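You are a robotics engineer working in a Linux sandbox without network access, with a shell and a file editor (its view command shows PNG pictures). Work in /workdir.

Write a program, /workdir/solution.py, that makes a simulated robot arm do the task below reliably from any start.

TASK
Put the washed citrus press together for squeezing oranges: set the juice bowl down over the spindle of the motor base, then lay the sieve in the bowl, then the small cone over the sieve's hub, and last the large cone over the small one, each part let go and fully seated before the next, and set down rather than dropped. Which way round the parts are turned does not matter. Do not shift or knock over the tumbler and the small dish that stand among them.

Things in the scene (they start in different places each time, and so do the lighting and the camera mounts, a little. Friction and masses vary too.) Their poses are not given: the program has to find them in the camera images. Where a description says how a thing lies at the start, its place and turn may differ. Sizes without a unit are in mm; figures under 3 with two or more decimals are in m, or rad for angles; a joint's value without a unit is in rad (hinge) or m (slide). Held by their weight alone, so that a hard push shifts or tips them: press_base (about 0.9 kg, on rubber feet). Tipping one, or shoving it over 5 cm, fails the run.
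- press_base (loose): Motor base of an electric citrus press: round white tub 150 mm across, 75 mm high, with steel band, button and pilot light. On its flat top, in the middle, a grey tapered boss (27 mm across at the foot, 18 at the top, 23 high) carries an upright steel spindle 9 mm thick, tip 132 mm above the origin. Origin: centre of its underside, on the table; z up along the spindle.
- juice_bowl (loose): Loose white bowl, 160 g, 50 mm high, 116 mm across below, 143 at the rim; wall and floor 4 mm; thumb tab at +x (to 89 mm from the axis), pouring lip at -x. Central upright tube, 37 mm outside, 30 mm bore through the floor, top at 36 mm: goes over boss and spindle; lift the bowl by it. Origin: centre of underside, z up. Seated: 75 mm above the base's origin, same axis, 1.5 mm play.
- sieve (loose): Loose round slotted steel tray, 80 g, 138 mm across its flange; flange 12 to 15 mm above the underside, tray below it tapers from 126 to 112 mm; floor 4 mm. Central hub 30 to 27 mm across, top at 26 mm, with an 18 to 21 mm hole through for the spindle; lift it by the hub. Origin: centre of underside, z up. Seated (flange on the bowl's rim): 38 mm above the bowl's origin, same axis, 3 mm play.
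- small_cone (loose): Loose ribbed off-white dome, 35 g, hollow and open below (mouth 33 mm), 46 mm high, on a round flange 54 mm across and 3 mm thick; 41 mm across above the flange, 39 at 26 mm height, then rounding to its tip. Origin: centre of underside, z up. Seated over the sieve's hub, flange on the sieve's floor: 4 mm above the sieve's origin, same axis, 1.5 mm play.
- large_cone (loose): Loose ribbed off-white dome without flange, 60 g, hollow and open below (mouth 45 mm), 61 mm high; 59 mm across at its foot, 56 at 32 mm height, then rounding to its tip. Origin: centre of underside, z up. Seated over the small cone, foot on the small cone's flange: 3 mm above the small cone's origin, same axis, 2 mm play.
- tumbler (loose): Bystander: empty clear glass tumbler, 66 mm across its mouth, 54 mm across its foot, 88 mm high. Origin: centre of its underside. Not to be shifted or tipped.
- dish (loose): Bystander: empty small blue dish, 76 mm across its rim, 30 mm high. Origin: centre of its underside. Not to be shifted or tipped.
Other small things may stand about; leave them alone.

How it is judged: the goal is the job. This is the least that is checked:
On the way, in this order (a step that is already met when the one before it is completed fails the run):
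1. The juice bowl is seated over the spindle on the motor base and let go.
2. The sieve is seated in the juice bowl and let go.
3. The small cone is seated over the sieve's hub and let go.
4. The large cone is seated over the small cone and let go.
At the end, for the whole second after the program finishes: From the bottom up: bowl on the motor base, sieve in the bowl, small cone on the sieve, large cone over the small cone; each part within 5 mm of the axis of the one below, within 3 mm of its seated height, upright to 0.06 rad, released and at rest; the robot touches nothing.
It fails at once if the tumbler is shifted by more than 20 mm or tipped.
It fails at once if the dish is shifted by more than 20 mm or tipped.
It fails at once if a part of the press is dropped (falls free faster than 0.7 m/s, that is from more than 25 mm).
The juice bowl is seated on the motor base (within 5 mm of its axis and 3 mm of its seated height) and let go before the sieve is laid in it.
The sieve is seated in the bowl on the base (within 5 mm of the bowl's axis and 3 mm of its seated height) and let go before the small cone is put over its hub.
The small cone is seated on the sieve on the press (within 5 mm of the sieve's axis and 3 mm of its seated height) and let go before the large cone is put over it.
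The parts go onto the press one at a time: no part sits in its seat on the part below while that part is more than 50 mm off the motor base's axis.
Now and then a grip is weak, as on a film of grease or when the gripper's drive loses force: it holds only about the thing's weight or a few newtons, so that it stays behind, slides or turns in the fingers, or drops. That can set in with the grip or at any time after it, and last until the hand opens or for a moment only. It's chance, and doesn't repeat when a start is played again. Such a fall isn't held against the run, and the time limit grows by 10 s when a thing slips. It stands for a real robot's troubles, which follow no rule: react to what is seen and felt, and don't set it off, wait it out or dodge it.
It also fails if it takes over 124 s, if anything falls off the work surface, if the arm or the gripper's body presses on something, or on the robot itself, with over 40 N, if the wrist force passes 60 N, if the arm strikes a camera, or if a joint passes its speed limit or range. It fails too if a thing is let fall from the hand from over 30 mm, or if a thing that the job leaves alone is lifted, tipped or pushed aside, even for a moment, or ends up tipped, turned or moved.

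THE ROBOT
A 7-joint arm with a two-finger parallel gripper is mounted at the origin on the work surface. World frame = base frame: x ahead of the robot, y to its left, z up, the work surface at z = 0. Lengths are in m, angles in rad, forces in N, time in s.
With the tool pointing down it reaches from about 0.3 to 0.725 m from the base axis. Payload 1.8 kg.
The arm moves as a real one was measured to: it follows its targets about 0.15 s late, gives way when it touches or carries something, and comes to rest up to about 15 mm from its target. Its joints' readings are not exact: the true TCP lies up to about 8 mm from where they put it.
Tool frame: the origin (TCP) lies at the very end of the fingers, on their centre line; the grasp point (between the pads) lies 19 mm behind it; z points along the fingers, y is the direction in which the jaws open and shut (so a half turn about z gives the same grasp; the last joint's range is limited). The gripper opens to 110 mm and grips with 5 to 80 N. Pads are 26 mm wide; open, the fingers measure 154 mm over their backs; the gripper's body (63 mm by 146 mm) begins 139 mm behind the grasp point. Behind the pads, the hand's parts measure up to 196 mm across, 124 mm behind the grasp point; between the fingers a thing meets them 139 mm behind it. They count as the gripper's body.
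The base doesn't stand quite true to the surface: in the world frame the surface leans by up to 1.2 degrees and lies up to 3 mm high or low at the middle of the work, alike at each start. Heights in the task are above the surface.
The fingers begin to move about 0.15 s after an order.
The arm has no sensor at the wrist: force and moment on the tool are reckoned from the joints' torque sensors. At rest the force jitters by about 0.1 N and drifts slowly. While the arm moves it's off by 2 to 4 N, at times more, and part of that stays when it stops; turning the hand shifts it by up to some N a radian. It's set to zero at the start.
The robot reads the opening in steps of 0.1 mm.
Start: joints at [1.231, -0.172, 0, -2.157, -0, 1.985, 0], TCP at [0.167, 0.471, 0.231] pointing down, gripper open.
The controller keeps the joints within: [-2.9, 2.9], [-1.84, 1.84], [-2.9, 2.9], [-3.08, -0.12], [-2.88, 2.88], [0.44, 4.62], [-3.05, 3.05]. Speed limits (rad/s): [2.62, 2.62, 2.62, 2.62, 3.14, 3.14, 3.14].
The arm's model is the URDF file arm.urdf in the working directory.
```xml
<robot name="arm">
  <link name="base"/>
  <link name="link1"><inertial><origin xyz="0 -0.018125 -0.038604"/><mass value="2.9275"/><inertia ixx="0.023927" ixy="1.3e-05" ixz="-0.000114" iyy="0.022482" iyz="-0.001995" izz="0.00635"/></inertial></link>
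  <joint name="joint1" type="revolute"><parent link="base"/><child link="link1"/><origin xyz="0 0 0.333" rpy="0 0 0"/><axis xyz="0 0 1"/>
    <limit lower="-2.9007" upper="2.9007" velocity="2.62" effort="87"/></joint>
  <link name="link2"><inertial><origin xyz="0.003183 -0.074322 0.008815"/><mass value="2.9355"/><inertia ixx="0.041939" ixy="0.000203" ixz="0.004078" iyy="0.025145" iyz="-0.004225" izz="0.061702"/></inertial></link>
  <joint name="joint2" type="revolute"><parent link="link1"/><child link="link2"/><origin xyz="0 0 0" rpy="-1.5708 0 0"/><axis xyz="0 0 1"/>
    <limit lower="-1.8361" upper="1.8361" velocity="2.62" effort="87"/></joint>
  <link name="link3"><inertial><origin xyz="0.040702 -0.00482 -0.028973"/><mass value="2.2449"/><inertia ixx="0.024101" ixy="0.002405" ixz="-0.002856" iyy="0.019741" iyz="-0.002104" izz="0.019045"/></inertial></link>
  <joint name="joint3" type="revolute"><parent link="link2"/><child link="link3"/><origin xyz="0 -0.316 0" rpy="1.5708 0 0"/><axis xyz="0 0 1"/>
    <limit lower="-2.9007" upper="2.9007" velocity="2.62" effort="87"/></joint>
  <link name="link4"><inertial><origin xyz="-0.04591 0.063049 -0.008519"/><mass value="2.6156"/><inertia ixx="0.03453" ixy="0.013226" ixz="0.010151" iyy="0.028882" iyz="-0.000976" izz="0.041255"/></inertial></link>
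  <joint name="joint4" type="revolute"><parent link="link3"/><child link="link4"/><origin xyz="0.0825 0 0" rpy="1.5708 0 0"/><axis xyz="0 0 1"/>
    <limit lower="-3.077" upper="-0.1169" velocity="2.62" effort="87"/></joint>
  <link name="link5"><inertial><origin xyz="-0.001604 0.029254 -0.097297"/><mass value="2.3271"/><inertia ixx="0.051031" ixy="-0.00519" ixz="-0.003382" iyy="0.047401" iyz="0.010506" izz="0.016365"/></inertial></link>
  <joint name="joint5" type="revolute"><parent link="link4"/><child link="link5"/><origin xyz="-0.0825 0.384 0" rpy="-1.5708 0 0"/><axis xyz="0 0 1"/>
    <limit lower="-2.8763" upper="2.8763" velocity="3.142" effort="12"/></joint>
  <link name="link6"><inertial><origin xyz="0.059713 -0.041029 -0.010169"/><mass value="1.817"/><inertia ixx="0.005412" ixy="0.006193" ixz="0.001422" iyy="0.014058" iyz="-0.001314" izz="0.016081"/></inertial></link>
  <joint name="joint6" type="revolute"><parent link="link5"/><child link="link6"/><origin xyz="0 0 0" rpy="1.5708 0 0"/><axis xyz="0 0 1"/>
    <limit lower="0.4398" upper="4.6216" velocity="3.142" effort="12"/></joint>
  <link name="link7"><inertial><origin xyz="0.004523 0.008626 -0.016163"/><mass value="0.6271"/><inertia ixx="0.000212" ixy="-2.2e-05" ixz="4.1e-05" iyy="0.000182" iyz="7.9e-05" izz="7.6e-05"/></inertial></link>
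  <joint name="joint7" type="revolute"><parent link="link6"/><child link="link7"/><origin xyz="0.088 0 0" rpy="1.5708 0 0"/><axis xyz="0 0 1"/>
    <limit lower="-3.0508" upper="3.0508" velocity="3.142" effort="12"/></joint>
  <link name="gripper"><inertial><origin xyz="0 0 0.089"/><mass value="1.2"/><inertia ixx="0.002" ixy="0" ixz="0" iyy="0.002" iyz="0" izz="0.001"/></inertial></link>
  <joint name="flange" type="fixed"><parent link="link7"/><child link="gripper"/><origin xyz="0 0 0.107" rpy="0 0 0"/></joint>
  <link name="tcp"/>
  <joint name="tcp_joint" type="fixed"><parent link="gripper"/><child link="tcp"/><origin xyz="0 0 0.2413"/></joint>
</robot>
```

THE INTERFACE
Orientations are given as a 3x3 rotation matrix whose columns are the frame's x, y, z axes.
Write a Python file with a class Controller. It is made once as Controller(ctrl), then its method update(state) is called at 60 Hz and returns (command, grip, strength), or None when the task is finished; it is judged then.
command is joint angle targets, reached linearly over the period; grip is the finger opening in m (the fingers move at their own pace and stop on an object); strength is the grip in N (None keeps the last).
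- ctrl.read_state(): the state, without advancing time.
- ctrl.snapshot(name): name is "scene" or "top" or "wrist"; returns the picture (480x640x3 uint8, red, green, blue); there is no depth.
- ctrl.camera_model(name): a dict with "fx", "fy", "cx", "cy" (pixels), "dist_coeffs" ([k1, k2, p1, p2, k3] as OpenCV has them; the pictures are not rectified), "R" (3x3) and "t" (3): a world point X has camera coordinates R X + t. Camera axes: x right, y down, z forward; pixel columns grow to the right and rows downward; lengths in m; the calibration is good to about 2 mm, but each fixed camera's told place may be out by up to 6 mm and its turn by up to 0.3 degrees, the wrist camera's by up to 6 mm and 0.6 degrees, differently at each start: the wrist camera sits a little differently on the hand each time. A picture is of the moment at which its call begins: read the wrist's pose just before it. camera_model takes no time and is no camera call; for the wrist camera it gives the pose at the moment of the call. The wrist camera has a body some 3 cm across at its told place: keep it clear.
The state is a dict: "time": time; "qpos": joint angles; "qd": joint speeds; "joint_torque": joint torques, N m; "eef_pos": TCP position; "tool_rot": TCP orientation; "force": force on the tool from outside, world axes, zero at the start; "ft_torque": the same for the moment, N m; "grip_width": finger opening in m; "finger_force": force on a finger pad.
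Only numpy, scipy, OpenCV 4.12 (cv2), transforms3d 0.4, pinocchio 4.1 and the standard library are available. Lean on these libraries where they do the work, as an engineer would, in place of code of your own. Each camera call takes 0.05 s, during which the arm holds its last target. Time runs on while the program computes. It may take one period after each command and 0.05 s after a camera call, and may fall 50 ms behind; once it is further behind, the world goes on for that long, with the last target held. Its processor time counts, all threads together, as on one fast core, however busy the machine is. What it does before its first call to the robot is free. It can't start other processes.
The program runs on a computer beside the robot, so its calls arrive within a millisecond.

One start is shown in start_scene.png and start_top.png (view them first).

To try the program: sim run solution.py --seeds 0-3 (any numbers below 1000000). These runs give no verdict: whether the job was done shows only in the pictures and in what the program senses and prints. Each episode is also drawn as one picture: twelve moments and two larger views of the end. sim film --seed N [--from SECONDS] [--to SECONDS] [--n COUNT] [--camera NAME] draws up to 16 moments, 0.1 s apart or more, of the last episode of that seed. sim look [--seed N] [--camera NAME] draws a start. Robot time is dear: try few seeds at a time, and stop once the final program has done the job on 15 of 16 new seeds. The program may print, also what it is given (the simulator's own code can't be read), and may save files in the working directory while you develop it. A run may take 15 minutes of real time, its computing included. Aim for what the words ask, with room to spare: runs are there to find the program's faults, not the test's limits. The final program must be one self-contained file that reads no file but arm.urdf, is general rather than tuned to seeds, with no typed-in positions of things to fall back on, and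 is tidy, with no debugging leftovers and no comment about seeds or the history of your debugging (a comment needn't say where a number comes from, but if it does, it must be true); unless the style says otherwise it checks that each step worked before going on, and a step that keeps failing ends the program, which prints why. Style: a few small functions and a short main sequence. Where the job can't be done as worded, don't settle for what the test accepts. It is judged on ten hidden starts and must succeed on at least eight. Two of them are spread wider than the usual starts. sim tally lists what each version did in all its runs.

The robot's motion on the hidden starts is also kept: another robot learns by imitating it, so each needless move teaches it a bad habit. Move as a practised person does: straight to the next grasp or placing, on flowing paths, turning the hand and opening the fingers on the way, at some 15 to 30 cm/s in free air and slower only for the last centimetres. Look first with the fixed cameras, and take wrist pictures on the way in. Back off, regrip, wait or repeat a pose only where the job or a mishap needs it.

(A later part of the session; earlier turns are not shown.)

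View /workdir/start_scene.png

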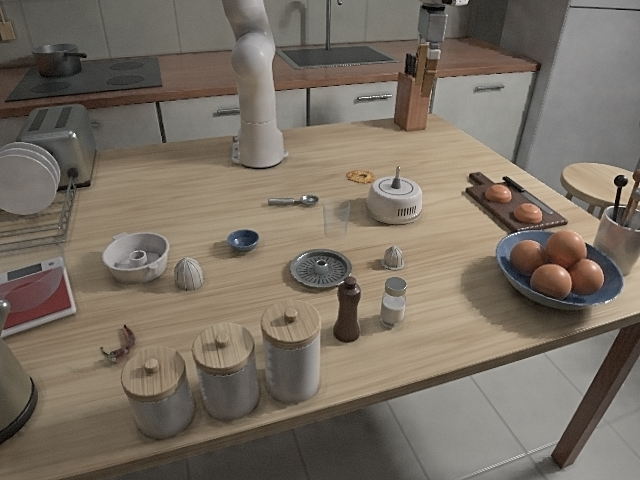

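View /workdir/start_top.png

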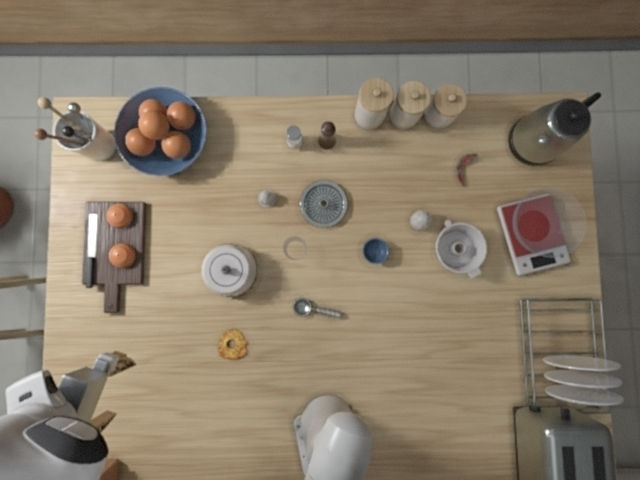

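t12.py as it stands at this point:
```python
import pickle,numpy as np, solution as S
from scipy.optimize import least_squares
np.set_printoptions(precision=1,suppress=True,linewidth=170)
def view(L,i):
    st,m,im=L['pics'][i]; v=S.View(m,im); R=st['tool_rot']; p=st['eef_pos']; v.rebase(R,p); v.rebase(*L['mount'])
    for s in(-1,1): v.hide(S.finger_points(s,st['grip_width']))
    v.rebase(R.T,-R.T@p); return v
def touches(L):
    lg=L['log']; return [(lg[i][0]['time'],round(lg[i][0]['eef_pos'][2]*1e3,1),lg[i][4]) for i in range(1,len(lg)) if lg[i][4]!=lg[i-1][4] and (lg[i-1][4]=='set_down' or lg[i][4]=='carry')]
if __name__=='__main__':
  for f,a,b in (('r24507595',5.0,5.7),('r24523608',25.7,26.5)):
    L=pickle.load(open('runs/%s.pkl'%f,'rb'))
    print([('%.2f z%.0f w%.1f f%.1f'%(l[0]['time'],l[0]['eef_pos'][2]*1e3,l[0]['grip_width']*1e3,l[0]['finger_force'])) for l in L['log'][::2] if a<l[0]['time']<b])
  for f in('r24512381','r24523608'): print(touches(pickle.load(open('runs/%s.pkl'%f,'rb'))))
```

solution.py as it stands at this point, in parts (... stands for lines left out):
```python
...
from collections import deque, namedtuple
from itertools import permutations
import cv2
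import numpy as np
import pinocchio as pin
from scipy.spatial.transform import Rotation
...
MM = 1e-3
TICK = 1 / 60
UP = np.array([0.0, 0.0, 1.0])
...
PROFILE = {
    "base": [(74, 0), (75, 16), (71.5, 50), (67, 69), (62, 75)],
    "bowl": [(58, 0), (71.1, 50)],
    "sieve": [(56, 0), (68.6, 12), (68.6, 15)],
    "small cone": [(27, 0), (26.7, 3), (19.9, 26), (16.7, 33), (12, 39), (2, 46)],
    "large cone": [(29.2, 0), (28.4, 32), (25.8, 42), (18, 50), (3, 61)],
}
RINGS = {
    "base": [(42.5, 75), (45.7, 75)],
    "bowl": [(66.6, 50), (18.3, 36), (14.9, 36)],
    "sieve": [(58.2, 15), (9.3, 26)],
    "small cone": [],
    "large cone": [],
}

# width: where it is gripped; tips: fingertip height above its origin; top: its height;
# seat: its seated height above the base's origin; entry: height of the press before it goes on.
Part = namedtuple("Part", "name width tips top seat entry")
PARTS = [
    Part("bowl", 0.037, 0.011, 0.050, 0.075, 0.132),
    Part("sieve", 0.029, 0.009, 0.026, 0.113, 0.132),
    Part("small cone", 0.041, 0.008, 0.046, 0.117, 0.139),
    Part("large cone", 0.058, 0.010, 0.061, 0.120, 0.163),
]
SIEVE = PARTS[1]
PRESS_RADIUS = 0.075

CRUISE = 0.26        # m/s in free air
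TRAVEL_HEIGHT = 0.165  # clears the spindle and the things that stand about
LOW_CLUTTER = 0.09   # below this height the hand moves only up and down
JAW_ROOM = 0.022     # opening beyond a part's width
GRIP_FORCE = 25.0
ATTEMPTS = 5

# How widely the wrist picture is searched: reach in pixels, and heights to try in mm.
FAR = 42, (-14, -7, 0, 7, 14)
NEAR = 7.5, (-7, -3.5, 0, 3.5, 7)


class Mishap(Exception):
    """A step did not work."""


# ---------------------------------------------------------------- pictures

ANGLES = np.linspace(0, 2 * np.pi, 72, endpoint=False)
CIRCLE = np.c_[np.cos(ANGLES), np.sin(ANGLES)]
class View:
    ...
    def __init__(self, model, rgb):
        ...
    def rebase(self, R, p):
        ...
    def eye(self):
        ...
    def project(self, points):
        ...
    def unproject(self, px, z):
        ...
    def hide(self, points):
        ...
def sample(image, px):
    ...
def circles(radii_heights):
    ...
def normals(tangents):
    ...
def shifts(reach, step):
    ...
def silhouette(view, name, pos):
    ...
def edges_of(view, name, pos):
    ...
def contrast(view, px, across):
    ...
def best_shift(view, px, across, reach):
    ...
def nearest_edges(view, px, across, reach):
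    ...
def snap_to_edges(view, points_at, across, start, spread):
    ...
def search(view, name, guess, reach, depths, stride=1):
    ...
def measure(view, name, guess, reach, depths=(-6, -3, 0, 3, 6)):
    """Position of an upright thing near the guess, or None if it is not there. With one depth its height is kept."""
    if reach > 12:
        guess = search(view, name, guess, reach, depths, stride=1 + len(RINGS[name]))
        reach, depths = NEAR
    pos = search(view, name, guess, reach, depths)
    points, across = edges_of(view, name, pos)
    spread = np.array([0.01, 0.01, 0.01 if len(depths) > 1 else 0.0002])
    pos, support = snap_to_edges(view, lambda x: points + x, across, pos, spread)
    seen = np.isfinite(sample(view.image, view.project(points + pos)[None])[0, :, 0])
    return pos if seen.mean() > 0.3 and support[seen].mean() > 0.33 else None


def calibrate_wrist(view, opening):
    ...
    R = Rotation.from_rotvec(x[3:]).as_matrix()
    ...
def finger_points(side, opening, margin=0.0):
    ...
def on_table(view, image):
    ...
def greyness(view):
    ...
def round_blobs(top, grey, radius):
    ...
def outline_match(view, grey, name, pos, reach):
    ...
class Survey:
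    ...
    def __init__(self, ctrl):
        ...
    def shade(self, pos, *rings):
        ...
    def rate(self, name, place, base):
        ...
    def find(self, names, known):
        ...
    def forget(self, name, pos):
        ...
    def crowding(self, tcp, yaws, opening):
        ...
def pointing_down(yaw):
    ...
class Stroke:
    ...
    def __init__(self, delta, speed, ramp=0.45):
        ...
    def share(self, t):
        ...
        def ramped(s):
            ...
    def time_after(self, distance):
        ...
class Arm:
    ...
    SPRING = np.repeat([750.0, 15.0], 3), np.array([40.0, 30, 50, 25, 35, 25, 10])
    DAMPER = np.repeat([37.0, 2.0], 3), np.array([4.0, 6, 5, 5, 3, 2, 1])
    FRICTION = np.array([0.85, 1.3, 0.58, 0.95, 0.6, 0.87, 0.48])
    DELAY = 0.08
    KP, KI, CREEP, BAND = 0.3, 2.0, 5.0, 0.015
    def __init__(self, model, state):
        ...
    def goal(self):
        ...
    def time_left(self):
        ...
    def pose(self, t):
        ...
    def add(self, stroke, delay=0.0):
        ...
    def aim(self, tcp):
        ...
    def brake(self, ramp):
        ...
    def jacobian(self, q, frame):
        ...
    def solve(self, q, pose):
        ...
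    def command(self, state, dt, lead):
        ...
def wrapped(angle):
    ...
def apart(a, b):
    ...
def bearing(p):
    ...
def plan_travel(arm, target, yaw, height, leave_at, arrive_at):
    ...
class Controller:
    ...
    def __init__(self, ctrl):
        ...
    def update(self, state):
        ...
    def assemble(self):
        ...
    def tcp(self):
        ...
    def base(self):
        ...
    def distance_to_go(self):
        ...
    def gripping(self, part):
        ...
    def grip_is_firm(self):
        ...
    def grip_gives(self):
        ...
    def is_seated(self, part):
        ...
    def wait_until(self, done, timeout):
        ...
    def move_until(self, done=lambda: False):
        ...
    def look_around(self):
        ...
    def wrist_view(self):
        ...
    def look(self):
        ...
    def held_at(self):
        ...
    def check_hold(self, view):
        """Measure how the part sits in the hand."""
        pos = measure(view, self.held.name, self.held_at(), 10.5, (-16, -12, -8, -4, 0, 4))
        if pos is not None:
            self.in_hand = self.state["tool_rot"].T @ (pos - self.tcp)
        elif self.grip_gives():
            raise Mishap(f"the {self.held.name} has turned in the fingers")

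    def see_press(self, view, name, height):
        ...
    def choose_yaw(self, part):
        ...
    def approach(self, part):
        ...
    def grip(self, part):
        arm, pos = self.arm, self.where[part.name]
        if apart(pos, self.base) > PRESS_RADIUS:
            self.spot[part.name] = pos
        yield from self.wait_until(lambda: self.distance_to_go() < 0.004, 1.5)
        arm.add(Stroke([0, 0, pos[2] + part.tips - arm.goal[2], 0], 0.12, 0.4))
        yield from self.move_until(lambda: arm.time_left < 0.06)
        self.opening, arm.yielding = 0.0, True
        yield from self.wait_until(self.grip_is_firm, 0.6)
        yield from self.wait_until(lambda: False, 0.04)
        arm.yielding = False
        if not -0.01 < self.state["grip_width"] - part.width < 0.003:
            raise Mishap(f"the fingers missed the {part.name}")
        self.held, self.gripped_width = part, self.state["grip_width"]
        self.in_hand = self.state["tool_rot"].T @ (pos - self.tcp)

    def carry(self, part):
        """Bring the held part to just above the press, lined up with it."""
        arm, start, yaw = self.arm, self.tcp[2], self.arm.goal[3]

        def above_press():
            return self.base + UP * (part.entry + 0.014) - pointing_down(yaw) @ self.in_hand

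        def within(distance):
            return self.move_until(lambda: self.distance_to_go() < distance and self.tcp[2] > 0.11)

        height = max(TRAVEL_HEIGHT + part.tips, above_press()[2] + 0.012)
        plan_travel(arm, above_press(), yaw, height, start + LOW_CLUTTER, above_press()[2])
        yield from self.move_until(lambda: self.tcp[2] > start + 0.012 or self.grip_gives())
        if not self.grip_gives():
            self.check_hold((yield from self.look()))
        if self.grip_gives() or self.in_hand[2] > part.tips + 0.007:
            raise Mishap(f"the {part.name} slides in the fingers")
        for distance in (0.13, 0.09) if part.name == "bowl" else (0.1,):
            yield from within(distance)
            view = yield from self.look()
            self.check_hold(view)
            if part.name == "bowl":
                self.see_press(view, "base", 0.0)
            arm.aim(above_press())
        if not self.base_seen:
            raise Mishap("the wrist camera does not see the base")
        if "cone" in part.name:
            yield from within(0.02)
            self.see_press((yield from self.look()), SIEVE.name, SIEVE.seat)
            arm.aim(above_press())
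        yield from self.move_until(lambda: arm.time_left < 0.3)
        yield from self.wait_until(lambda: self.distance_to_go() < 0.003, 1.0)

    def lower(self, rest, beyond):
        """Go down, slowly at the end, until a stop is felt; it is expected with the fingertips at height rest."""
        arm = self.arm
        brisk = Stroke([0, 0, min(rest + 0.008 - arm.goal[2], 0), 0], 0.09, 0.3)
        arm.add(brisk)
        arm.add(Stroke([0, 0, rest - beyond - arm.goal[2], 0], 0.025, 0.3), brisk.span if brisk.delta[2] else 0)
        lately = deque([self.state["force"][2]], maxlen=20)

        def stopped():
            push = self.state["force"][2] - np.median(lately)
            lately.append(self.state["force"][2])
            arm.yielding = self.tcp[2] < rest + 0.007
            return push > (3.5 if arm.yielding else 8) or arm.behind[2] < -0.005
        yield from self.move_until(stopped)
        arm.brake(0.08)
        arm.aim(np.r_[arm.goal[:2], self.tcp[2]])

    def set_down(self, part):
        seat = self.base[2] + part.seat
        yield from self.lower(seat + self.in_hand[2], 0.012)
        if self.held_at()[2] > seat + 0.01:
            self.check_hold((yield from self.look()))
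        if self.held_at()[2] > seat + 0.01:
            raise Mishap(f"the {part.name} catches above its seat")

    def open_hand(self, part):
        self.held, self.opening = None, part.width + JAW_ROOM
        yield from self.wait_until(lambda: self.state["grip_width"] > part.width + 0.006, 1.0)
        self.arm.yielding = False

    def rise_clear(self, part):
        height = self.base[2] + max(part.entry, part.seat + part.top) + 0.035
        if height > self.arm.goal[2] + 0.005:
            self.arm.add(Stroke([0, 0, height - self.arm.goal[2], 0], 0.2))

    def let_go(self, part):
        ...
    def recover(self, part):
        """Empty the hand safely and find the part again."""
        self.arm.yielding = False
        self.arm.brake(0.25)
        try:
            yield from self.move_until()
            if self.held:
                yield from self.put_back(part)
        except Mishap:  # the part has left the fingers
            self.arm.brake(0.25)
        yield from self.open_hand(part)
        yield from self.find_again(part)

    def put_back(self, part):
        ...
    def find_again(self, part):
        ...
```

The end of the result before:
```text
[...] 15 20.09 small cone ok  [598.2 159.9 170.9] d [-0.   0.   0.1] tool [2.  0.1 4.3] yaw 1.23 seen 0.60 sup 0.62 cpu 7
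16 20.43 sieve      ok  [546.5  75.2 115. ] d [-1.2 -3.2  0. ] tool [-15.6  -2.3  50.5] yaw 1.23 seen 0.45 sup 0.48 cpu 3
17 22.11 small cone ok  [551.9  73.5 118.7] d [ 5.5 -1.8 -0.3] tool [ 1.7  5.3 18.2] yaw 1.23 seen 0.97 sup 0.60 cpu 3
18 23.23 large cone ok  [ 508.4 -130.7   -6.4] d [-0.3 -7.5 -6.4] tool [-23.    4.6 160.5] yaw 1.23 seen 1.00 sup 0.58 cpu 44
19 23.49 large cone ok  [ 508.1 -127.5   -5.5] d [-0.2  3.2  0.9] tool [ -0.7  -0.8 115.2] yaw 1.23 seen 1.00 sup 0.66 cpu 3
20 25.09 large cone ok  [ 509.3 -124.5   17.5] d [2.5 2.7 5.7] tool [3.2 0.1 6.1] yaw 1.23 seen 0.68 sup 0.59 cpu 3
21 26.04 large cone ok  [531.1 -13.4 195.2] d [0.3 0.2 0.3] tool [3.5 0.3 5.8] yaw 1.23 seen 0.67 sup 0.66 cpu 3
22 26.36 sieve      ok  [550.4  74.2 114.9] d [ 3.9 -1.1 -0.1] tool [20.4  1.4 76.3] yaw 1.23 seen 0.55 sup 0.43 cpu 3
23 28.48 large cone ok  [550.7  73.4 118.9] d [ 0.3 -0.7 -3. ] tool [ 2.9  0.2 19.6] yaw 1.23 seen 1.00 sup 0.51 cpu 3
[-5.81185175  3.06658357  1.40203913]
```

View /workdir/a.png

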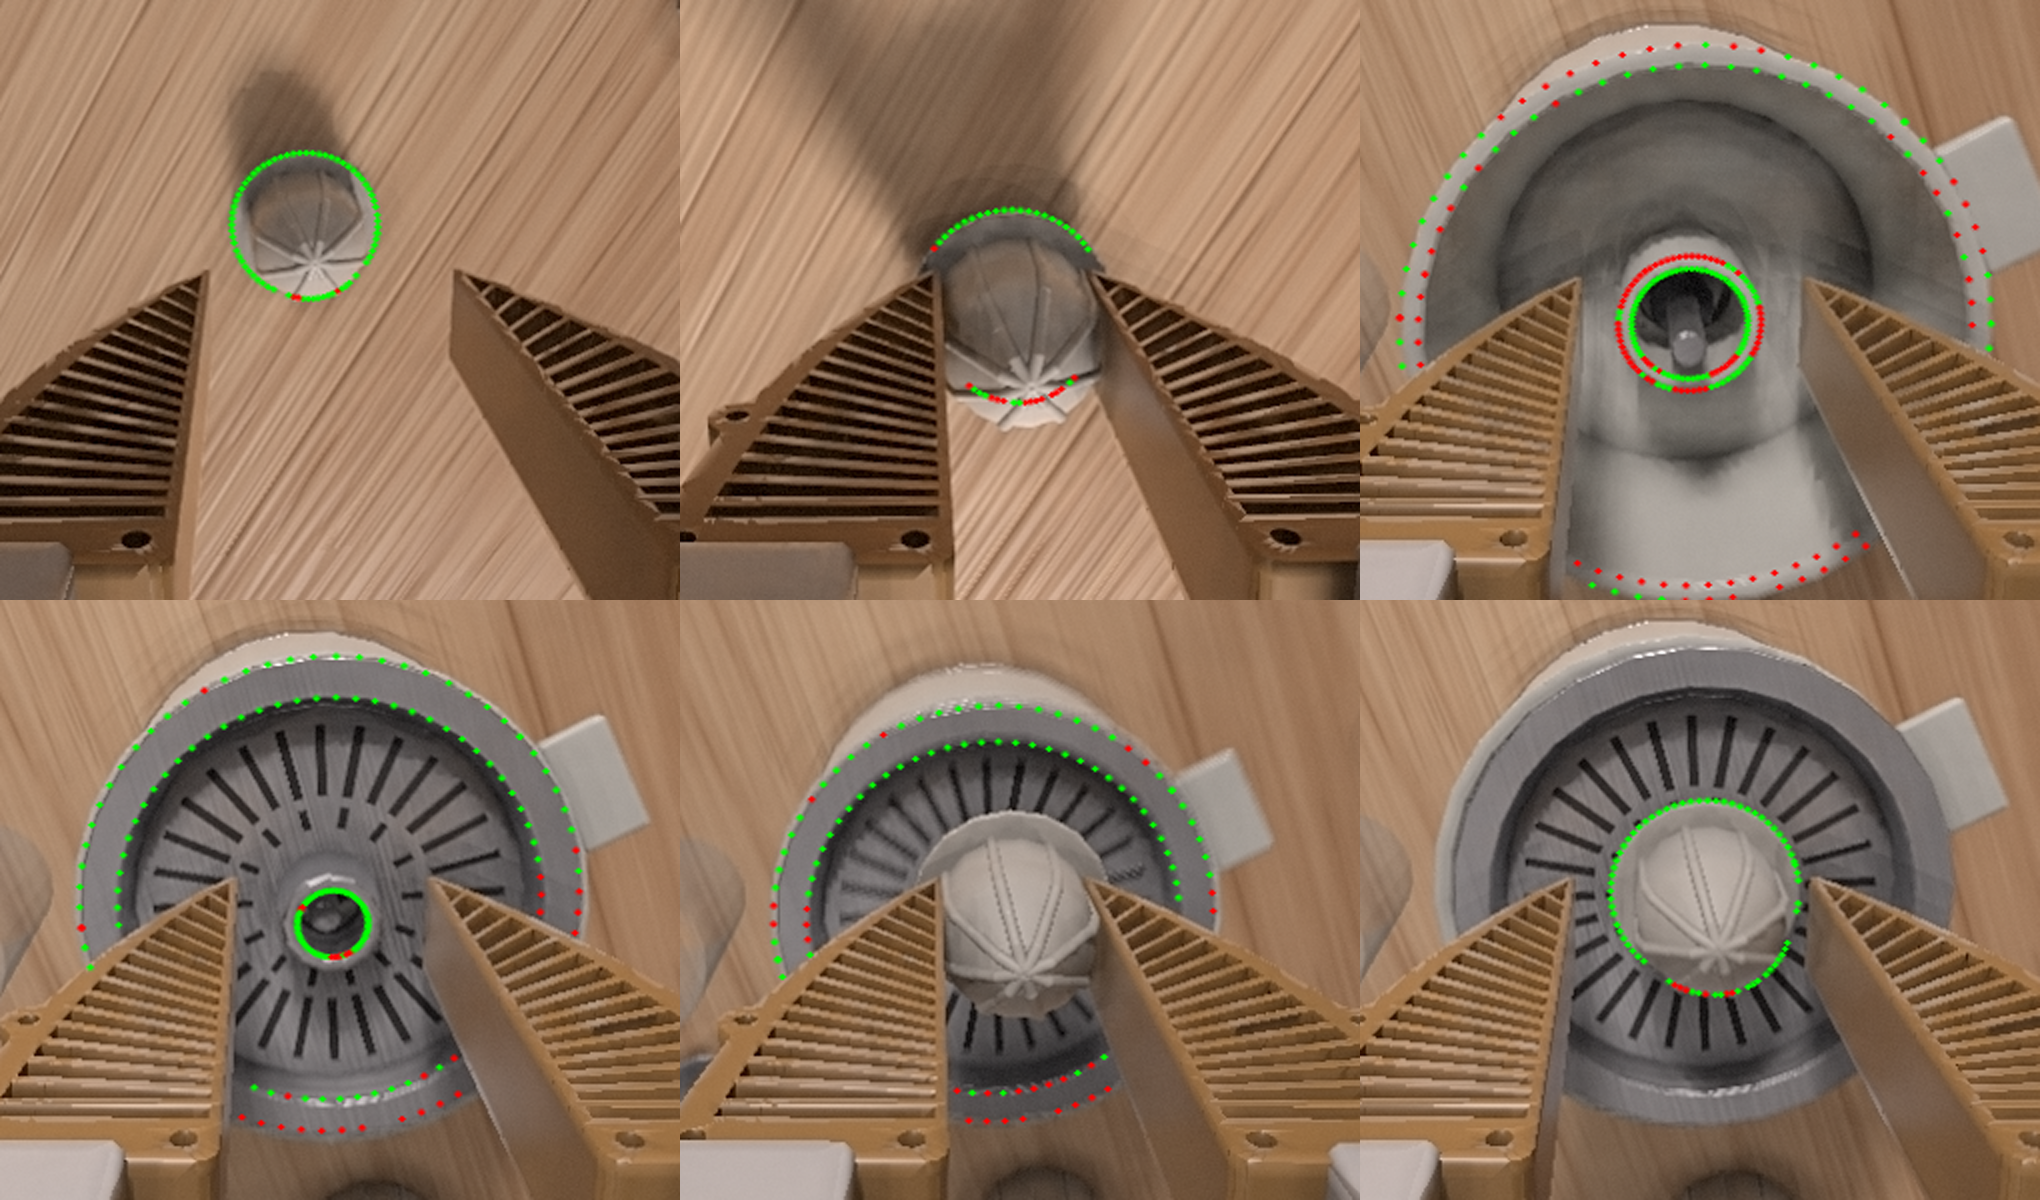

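```bash
cd /workdir; cat > t18.py <<'E'
from t12 import *; import glob
from collections import defaultdict
np.set_printoptions(precision=2)
R=defaultdict(list); rng=np.random.default_rng(0)
def fit(v,name,pos,tilt):
    P,n=S.edges_of(v,name,pos); c=S.PROFILE[name][-1][1]*1e-3*S.UP
    x,s=S.snap_to_edges(v,lambda x:P+np.cross([x[3],x[4],0],P-c)+x[:3],n,np.r_[pos,0,0],np.array([.01,.01,.01,tilt,tilt]))
    seen=np.isfinite(S.sample(v.image,v.project(P+x[:3])[None])[0,:,0]); return x,s,seen
for f in sorted(glob.glob('runs/*'))[4:]:
    L=pickle.load(open(f,'rb'))
    for m in L['meas']:
        if m['pos'] is None or not S.RINGS[m['name']]: continue
        v=view(L,m['pic']); name=m['name']; st=L['pics'][m['pic']][0]; held=st['finger_force']>3 and np.linalg.norm(m['x']-st['eef_pos'])<.03
        if st['finger_force']>3 and not held:
            hn='bowl' if name=='base' else 'small cone' if st['grip_width']<.045 else 'large cone'; v.hide(S.circles(S.PROFILE[hn])+st['eef_pos']-[0,0,.01])
        key=name+(' held' if held else ' press' if m['x'][2]>.06 else '')
        a=fit(v,name,m['x'],1e-5); b=fit(v,name,m['x'],.02)
        g=m['x']+np.r_[S.CIRCLE[rng.integers(72)]*.03,0]; p=S.search(v,name,g,*S.NEAR); c=fit(v,name,p,1e-5); d=fit(v,name,p,.02)
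        R[key].append([k[1][k[2]].mean() if k[2].mean()>.3 else np.nan for k in (a,b,c,d)]+list(np.abs(b[0][:3]-a[0][:3])*1e3)+[np.hypot(*b[0][3:])*57])
for k,r in R.items(): r=np.array(r); print(k,len(r),'true min',np.nanmin(r[:,:2],0),'med',np.nanmedian(r[:,:2],0),'false max',np.nanmax(r[:,2:4],0),'shift',r[:,4:].mean(0),r[:,4:].max(0))
E
python t18.py
```

```text
bowl 20 true min [0.41 0.43] med [0.56 0.57] false max [0.17 0.18] shift [0.11 0.13 0.6  1.1 ] [0.3  0.76 1.15 1.71]
bowl held 30 true min [0.41 0.47] med [0.47 0.51] false max [0.19 0.18] shift [0.17 0.16 0.58 1.36] [0.43 0.53 2.07 2.1 ]
base 20 true min [0.47 0.48] med [0.65 0.7 ] false max [0.22 0.21] shift [0.15 0.14 0.85 1.44] [0.57 0.4  2.22 2.06]
bowl press 11 true min [0.43 0.46] med [0.53 0.53] false max [0.15 0.16] shift [0.15 0.15 0.85 1.32] [0.27 0.35 1.79 1.77]
sieve 20 true min [0.53 0.51] med [0.77 0.86] false max [0.34 0.35] shift [0.05 0.09 0.57 1.54] [0.12 0.22 1.35 2.7 ]
sieve held 20 true min [0.63 0.69] med [0.69 0.77] false max [0.32 0.31] shift [0.05 0.07 0.45 1.7 ] [0.13 0.14 0.88 2.51]
sieve press 30 true min [0.43 0.43] med [0.65 0.65] false max [0.32 0.31] shift [0.06 0.06 0.3  0.92] [0.31 0.25 0.89 2.39]
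```

```bash
cd /workdir; python - <<'E'
s=open('solution.py').read()
def rep(a,b):
    global s
    assert a in s,a
    s=s.replace(a,b)
rep("0.037, 0.011,","0.037, 0.012,"); rep("0.029, 0.009,","0.029, 0.011,"); rep("0.041, 0.008,","0.041, 0.013,"); rep("0.058, 0.010,","0.058, 0.014,")
rep("mean() > 0.33","mean() > 0.3")
rep('''        pos = measure(view, self.held.name, self.held_at(), 10.5, (-16, -12, -8, -4, 0, 4))
''','''        may_have_slid = self.grip_gives() or "cone" not in self.held.name  # a sliding cone is felt to narrow
        pos = measure(view, self.held.name, self.held_at(), *(SLID if may_have_slid else (6, (-2, 0, 2, 4))))
''')
rep("NEAR = 7.5, (-7, -3.5, 0, 3.5, 7)\n","NEAR = 7.5, (-7, -3.5, 0, 3.5, 7)\nSLID = 10.5, (-16, -12, -8, -4, 0, 4)\n")
rep('''        self.in_hand = self.state["tool_rot"].T @ (pos - self.tcp)

    def carry''','''        self.in_hand = self.state["tool_rot"].T @ (pos - self.tcp) * [1, 0, 1]  # the jaws centre it

    def carry''')
rep("within(0.02)","within(0.008)")
rep('''    def lower(self, rest, beyond):
        """Go down,''','''    def feel_down(self, rest, beyond):
        """Go down,''')
rep('''    def set_down(self, part):''','''    def lower(self, rest, beyond):
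        """Lower the held part until it rests. An early stop may be a jolt, so it is felt for a second time."""
        yield from self.feel_down(rest, beyond)
        if self.tcp[2] > rest + 0.008:
            yield from self.wait_until(lambda: False, 0.5)
            yield from self.feel_down(rest, beyond)

    def set_down(self, part):''')
rep('''        self.arm.yielding = False
        self.arm.brake(0.25)
        try:
            yield from self.move_until()
            if self.held:
''','''        self.arm.yielding = False
        yield
        self.arm.brake(0.3)
        try:
            yield from self.wait_until(lambda: False, 0.45)
            if self.held:
''')
rep('''            self.arm.brake(0.25)
''','''            self.arm.brake(0.3)
''')
open('solution.py','w').write(s)
E
cat > inject.py <<'E'

_C2=Controller
class Controller(_C2):
    """faults: bowl dropped mid-carry, sieve false slide, small cone mis-aimed, large cone dropped mid-carry"""
    done=set(); t0=None
    def once(s,k):
        if k in s.done: return False
        s.done.add(k); print('inject',k,s.state['time']); return True
    def grip_gives(s):
        if s.held and s.held.name==PLAN[1] and s.tcp[2]>.02 and s.once('slide'): s.gripped_width+=.002
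        return super().grip_gives()
    def see_press(s,view,name,h):
        super().see_press(view,name,h)
        if s.held.name==PLAN[2] and s.arm.time_left<.55 and s.once('aim'): s.where['base']=s.base+[.0,.007,0]
    def update(s,st):
        r=super().update(st)
        if r and s.held and s.held.name in PLAN[0] and s.tcp[2]>.165 and s.once('drop'+s.held.name): s.t0=st['time']
        if r and s.t0 and st['time']<s.t0+.09: r=(r[0],.11,r[2])
        return r
E
(cat solution.py devtail.py inject.py; echo "PLAN=((),'sieve','small cone')") > dev2.py; sim run dev2.py --seeds 6;  (cat solution.py devtail.py inject.py; echo "PLAN=(('bowl','sieve','small cone','large cone'),'','')") > dev3.py; sim run dev3.py --seeds 8,9
```

```text
seed 6: ran (53.91 s, 0.21 s of it while the program computed)
  peaks (forces smoothed over 0.04 s; joint_speed as a share of its limit): {'wrist_N': 16.41, 'joint_speed': 0.35}
  printed:
    inject slide 14.075
    At 14.1 s the sieve slides in the fingers.
    inject aim 30.4083
    At 31.9 s the small cone catches above its seat.
    The press is assembled.
    runs/r25547161.pkl
seed 6 drawn, picture: /workdir/pics/film_56_6.png
1 run
seed 8: stopped at 36.38 s: the force at the wrist passed 60 N (36.38 s, 0.27 s of it while the program computed)
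  peaks (forces smoothed over 0.04 s; joint_speed as a share of its limit): {'wrist_N': 60.32, 'joint_speed': 0.33}
  printed:
    inject dropbowl 5.6167
    At 6.0 s the bowl slipped out of the fingers.
    inject dropsieve 23.375
    At 23.8 s the sieve slipped out of the fingers.
    inject dropsmall cone 33.9417
    At 34.4 s the small cone slipped out of the fingers.
seed 9: ran (10.02 s, 0.14 s of it while the program computed)
  peaks (forces smoothed over 0.04 s; joint_speed as a share of its limit): {'wrist_N': 4.22, 'joint_speed': 0.24}
  printed:
    inject dropbowl 4.2667
    At 4.7 s the bowl slipped out of the fingers.
    Giving up: the fixed cameras do not find the bowl.
    runs/r25566294.pkl
seed 8 drawn, picture: /workdir/pics/film_58_8.png
seed 9 drawn, picture: /workdir/pics/film_58_9.png
2 run
```

```bash
cd /workdir; sim film --seed 8 --from 33.8 --to 36.4 --n 12 --camera wrist; python rep.py runs/r25547161.pkl | head -1
```

View /workdir/pics/film_58_8.png

View /workdir/pics/film_58_9.png

View /workdir/a.png

```text
picture: /workdir/pics/part_0_8.png
[((0.0), 'approach'), ((3.04), 'grip'), ((4.18), 'carry'), ((6.99), 'set_down'), ((8.32), 'let_go'), ((8.89), 'approach'), ((12.78), 'grip'), ((13.72), 'carry'), ((14.08), 'recover'), ((16.42), 'grip'), ((17.32), 'carry'), ((21.39), 'set_down'), ((22.19), 'let_go'), ((22.79), 'approach'), ((25.88), 'grip'), ((26.98), 'carry'), ((30.68), 'set_down'), ((31.89), 'recover'), ((37.49), 'grip'), ((38.39), 'carry'), ((42.04), 'set_down'), ((42.94), 'let_go'), ((43.52), 'approach'), ((45.96), 'grip'), ((47.18), 'carry'), ((50.08), 'set_down'), ((51.26), 'let_go'), ((51.84), 'move_until')]
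```

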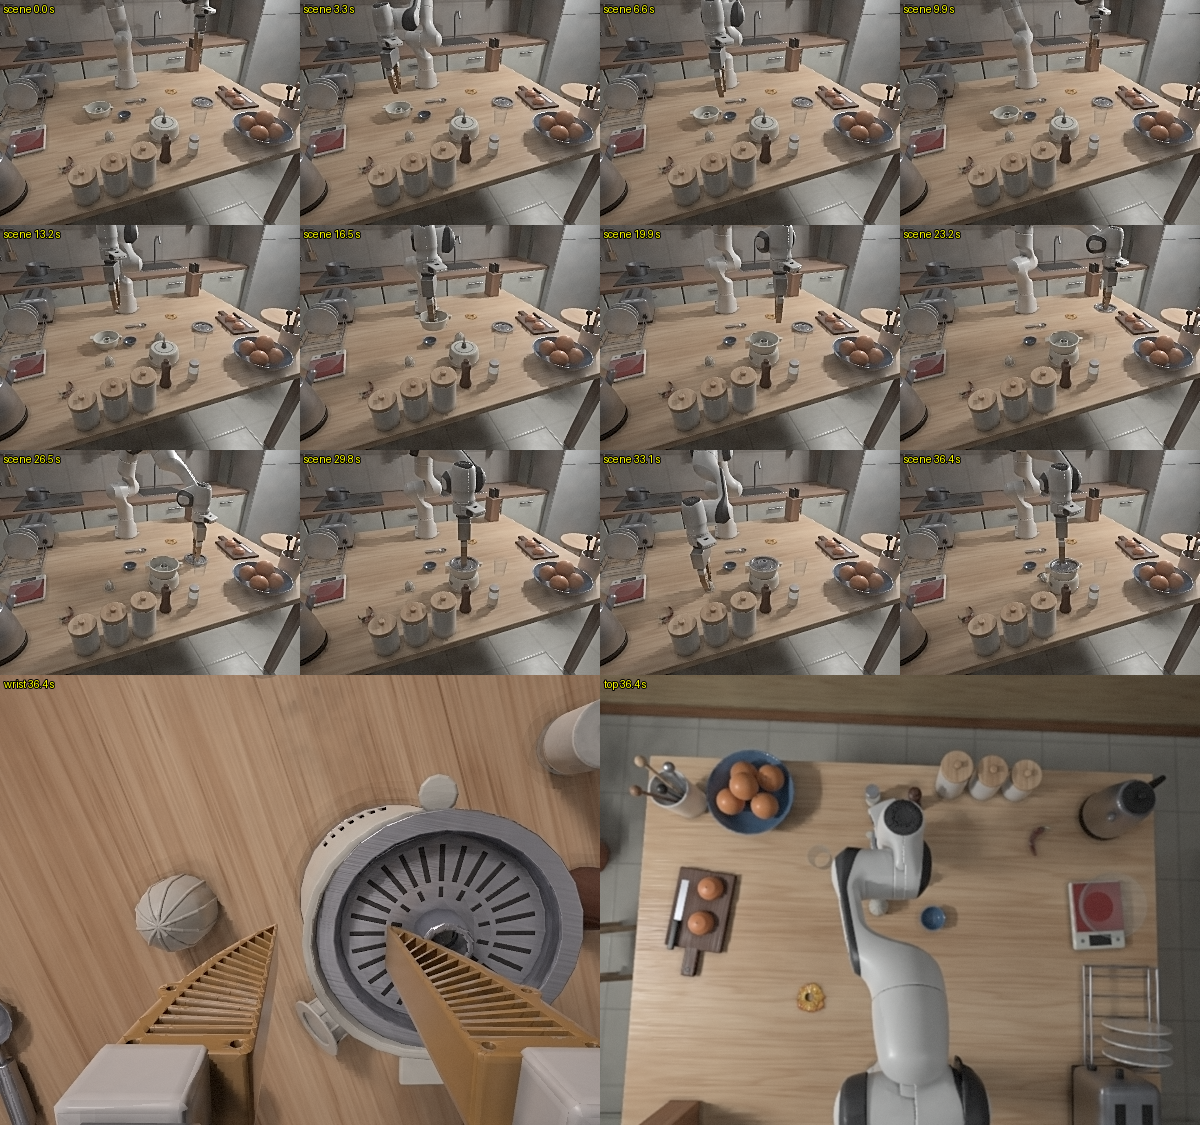

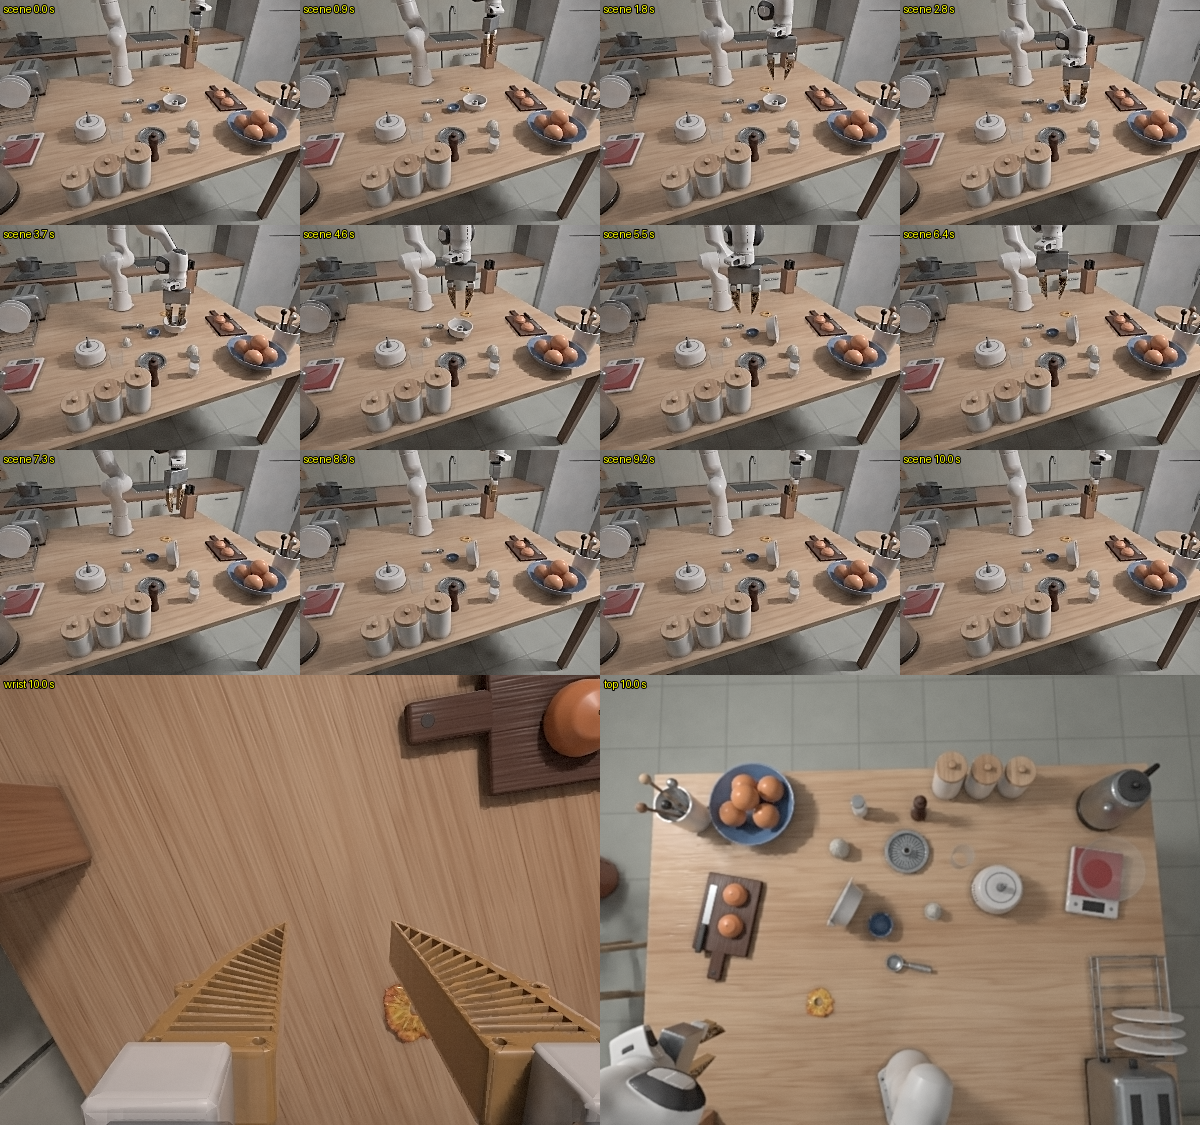

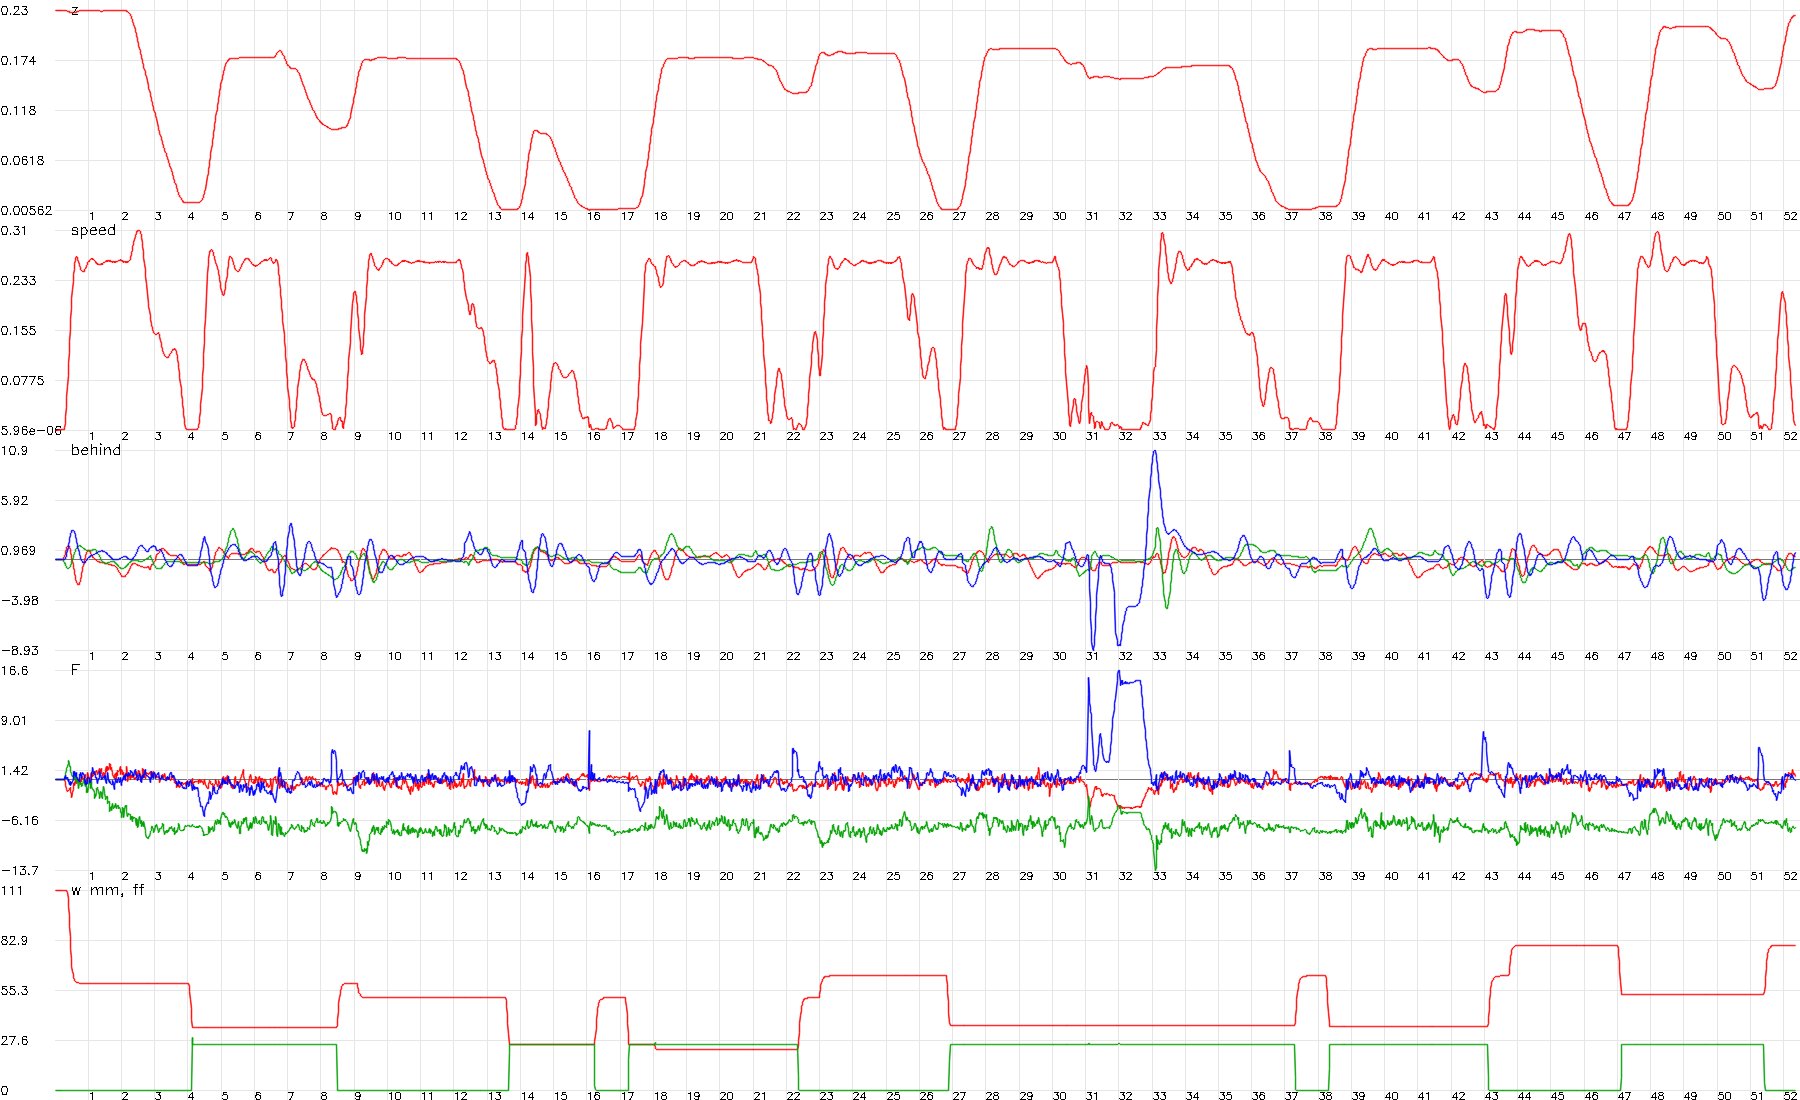

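```bash
cd /workdir; cat > t19.py <<'E'
from t12 import *; import glob
from collections import defaultdict
np.set_printoptions(precision=2)
last={}; o=S.snap_to_edges
def sn(*a): r=o(*a); last['x'],last['s']=r; last['px']=a[0].project(a[1](r[0])); return r
S.snap_to_edges=sn
def m(v,name,g,*w):
    S.measure(v,name,g,*w); seen=np.isfinite(S.sample(v.image,last['px'][None])[0,:,0]); c=last['px'].mean(0)
    ins=S.sample(v.image,np.stack([c+(last['px']-c)*f for f in(.3,.5,.7)]))
    return last['s'][seen].mean(),(last['x'][2]-g[2])*1e3,np.nanmedian(ins[...,0])
R=defaultdict(list)
for f in sorted(glob.glob('runs/*'))[4:]:
    L=pickle.load(open(f,'rb'))
    for k in L['meas']:
        st=L['pics'][k['pic']][0]
        if k['pos'] is None or st['finger_force']>1: continue
        v=view(L,k['pic']); n=k['name']; up=k['x'][2]>.1
        if 'cone' in n: R['true '+n+(' press' if up else '')].append(m(v,n,k['x'],10.5))
        if up and n=='sieve':
            R['false small at seat'].append(m(v,'small cone',k['x']+[0,0,.004],10.5)); R['false small wide'].append(m(v,'small cone',k['x']+[0.02,0,.004],90,(-6,0,6)))
        if up and n=='small cone': R['false large at seat'].append(m(v,'large cone',k['x']+[0,0,.003],10.5))
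for k,r in R.items(): r=np.array(r); print(k,len(r),'min',r.min(0),'med',np.median(r,0),'max',r.max(0))
E
python t19.py
```

```text
false small at seat 11 min [ 0.25 -9.81  0.  ] med [0.29 4.22 0.12] max [0.33 7.7  0.19]
false small wide 11 min [  0.33 -15.88   0.05] med [ 0.37 -3.98  0.13] max [0.43 5.66 0.26]
true small cone 24 min [ 0.66 -0.4   0.38] med [0.78 0.02 0.48] max [0.88 0.47 0.72]
true small cone press 11 min [ 0.42 -0.08  0.32] med [0.54 0.   0.41] max [0.7  0.21 0.53]
false large at seat 11 min [ 0.33 -6.48  0.32] med [ 0.38 -1.85  0.38] max [0.45 8.88 0.5 ]
true large cone 25 min [ 0.51 -0.57  0.36] med [ 0.61 -0.08  0.4 ] max [0.72 0.33 0.58]
true large cone press 11 min [ 0.47 -4.04  0.34] med [0.58 0.05 0.44] max [0.64 1.38 0.54]
```

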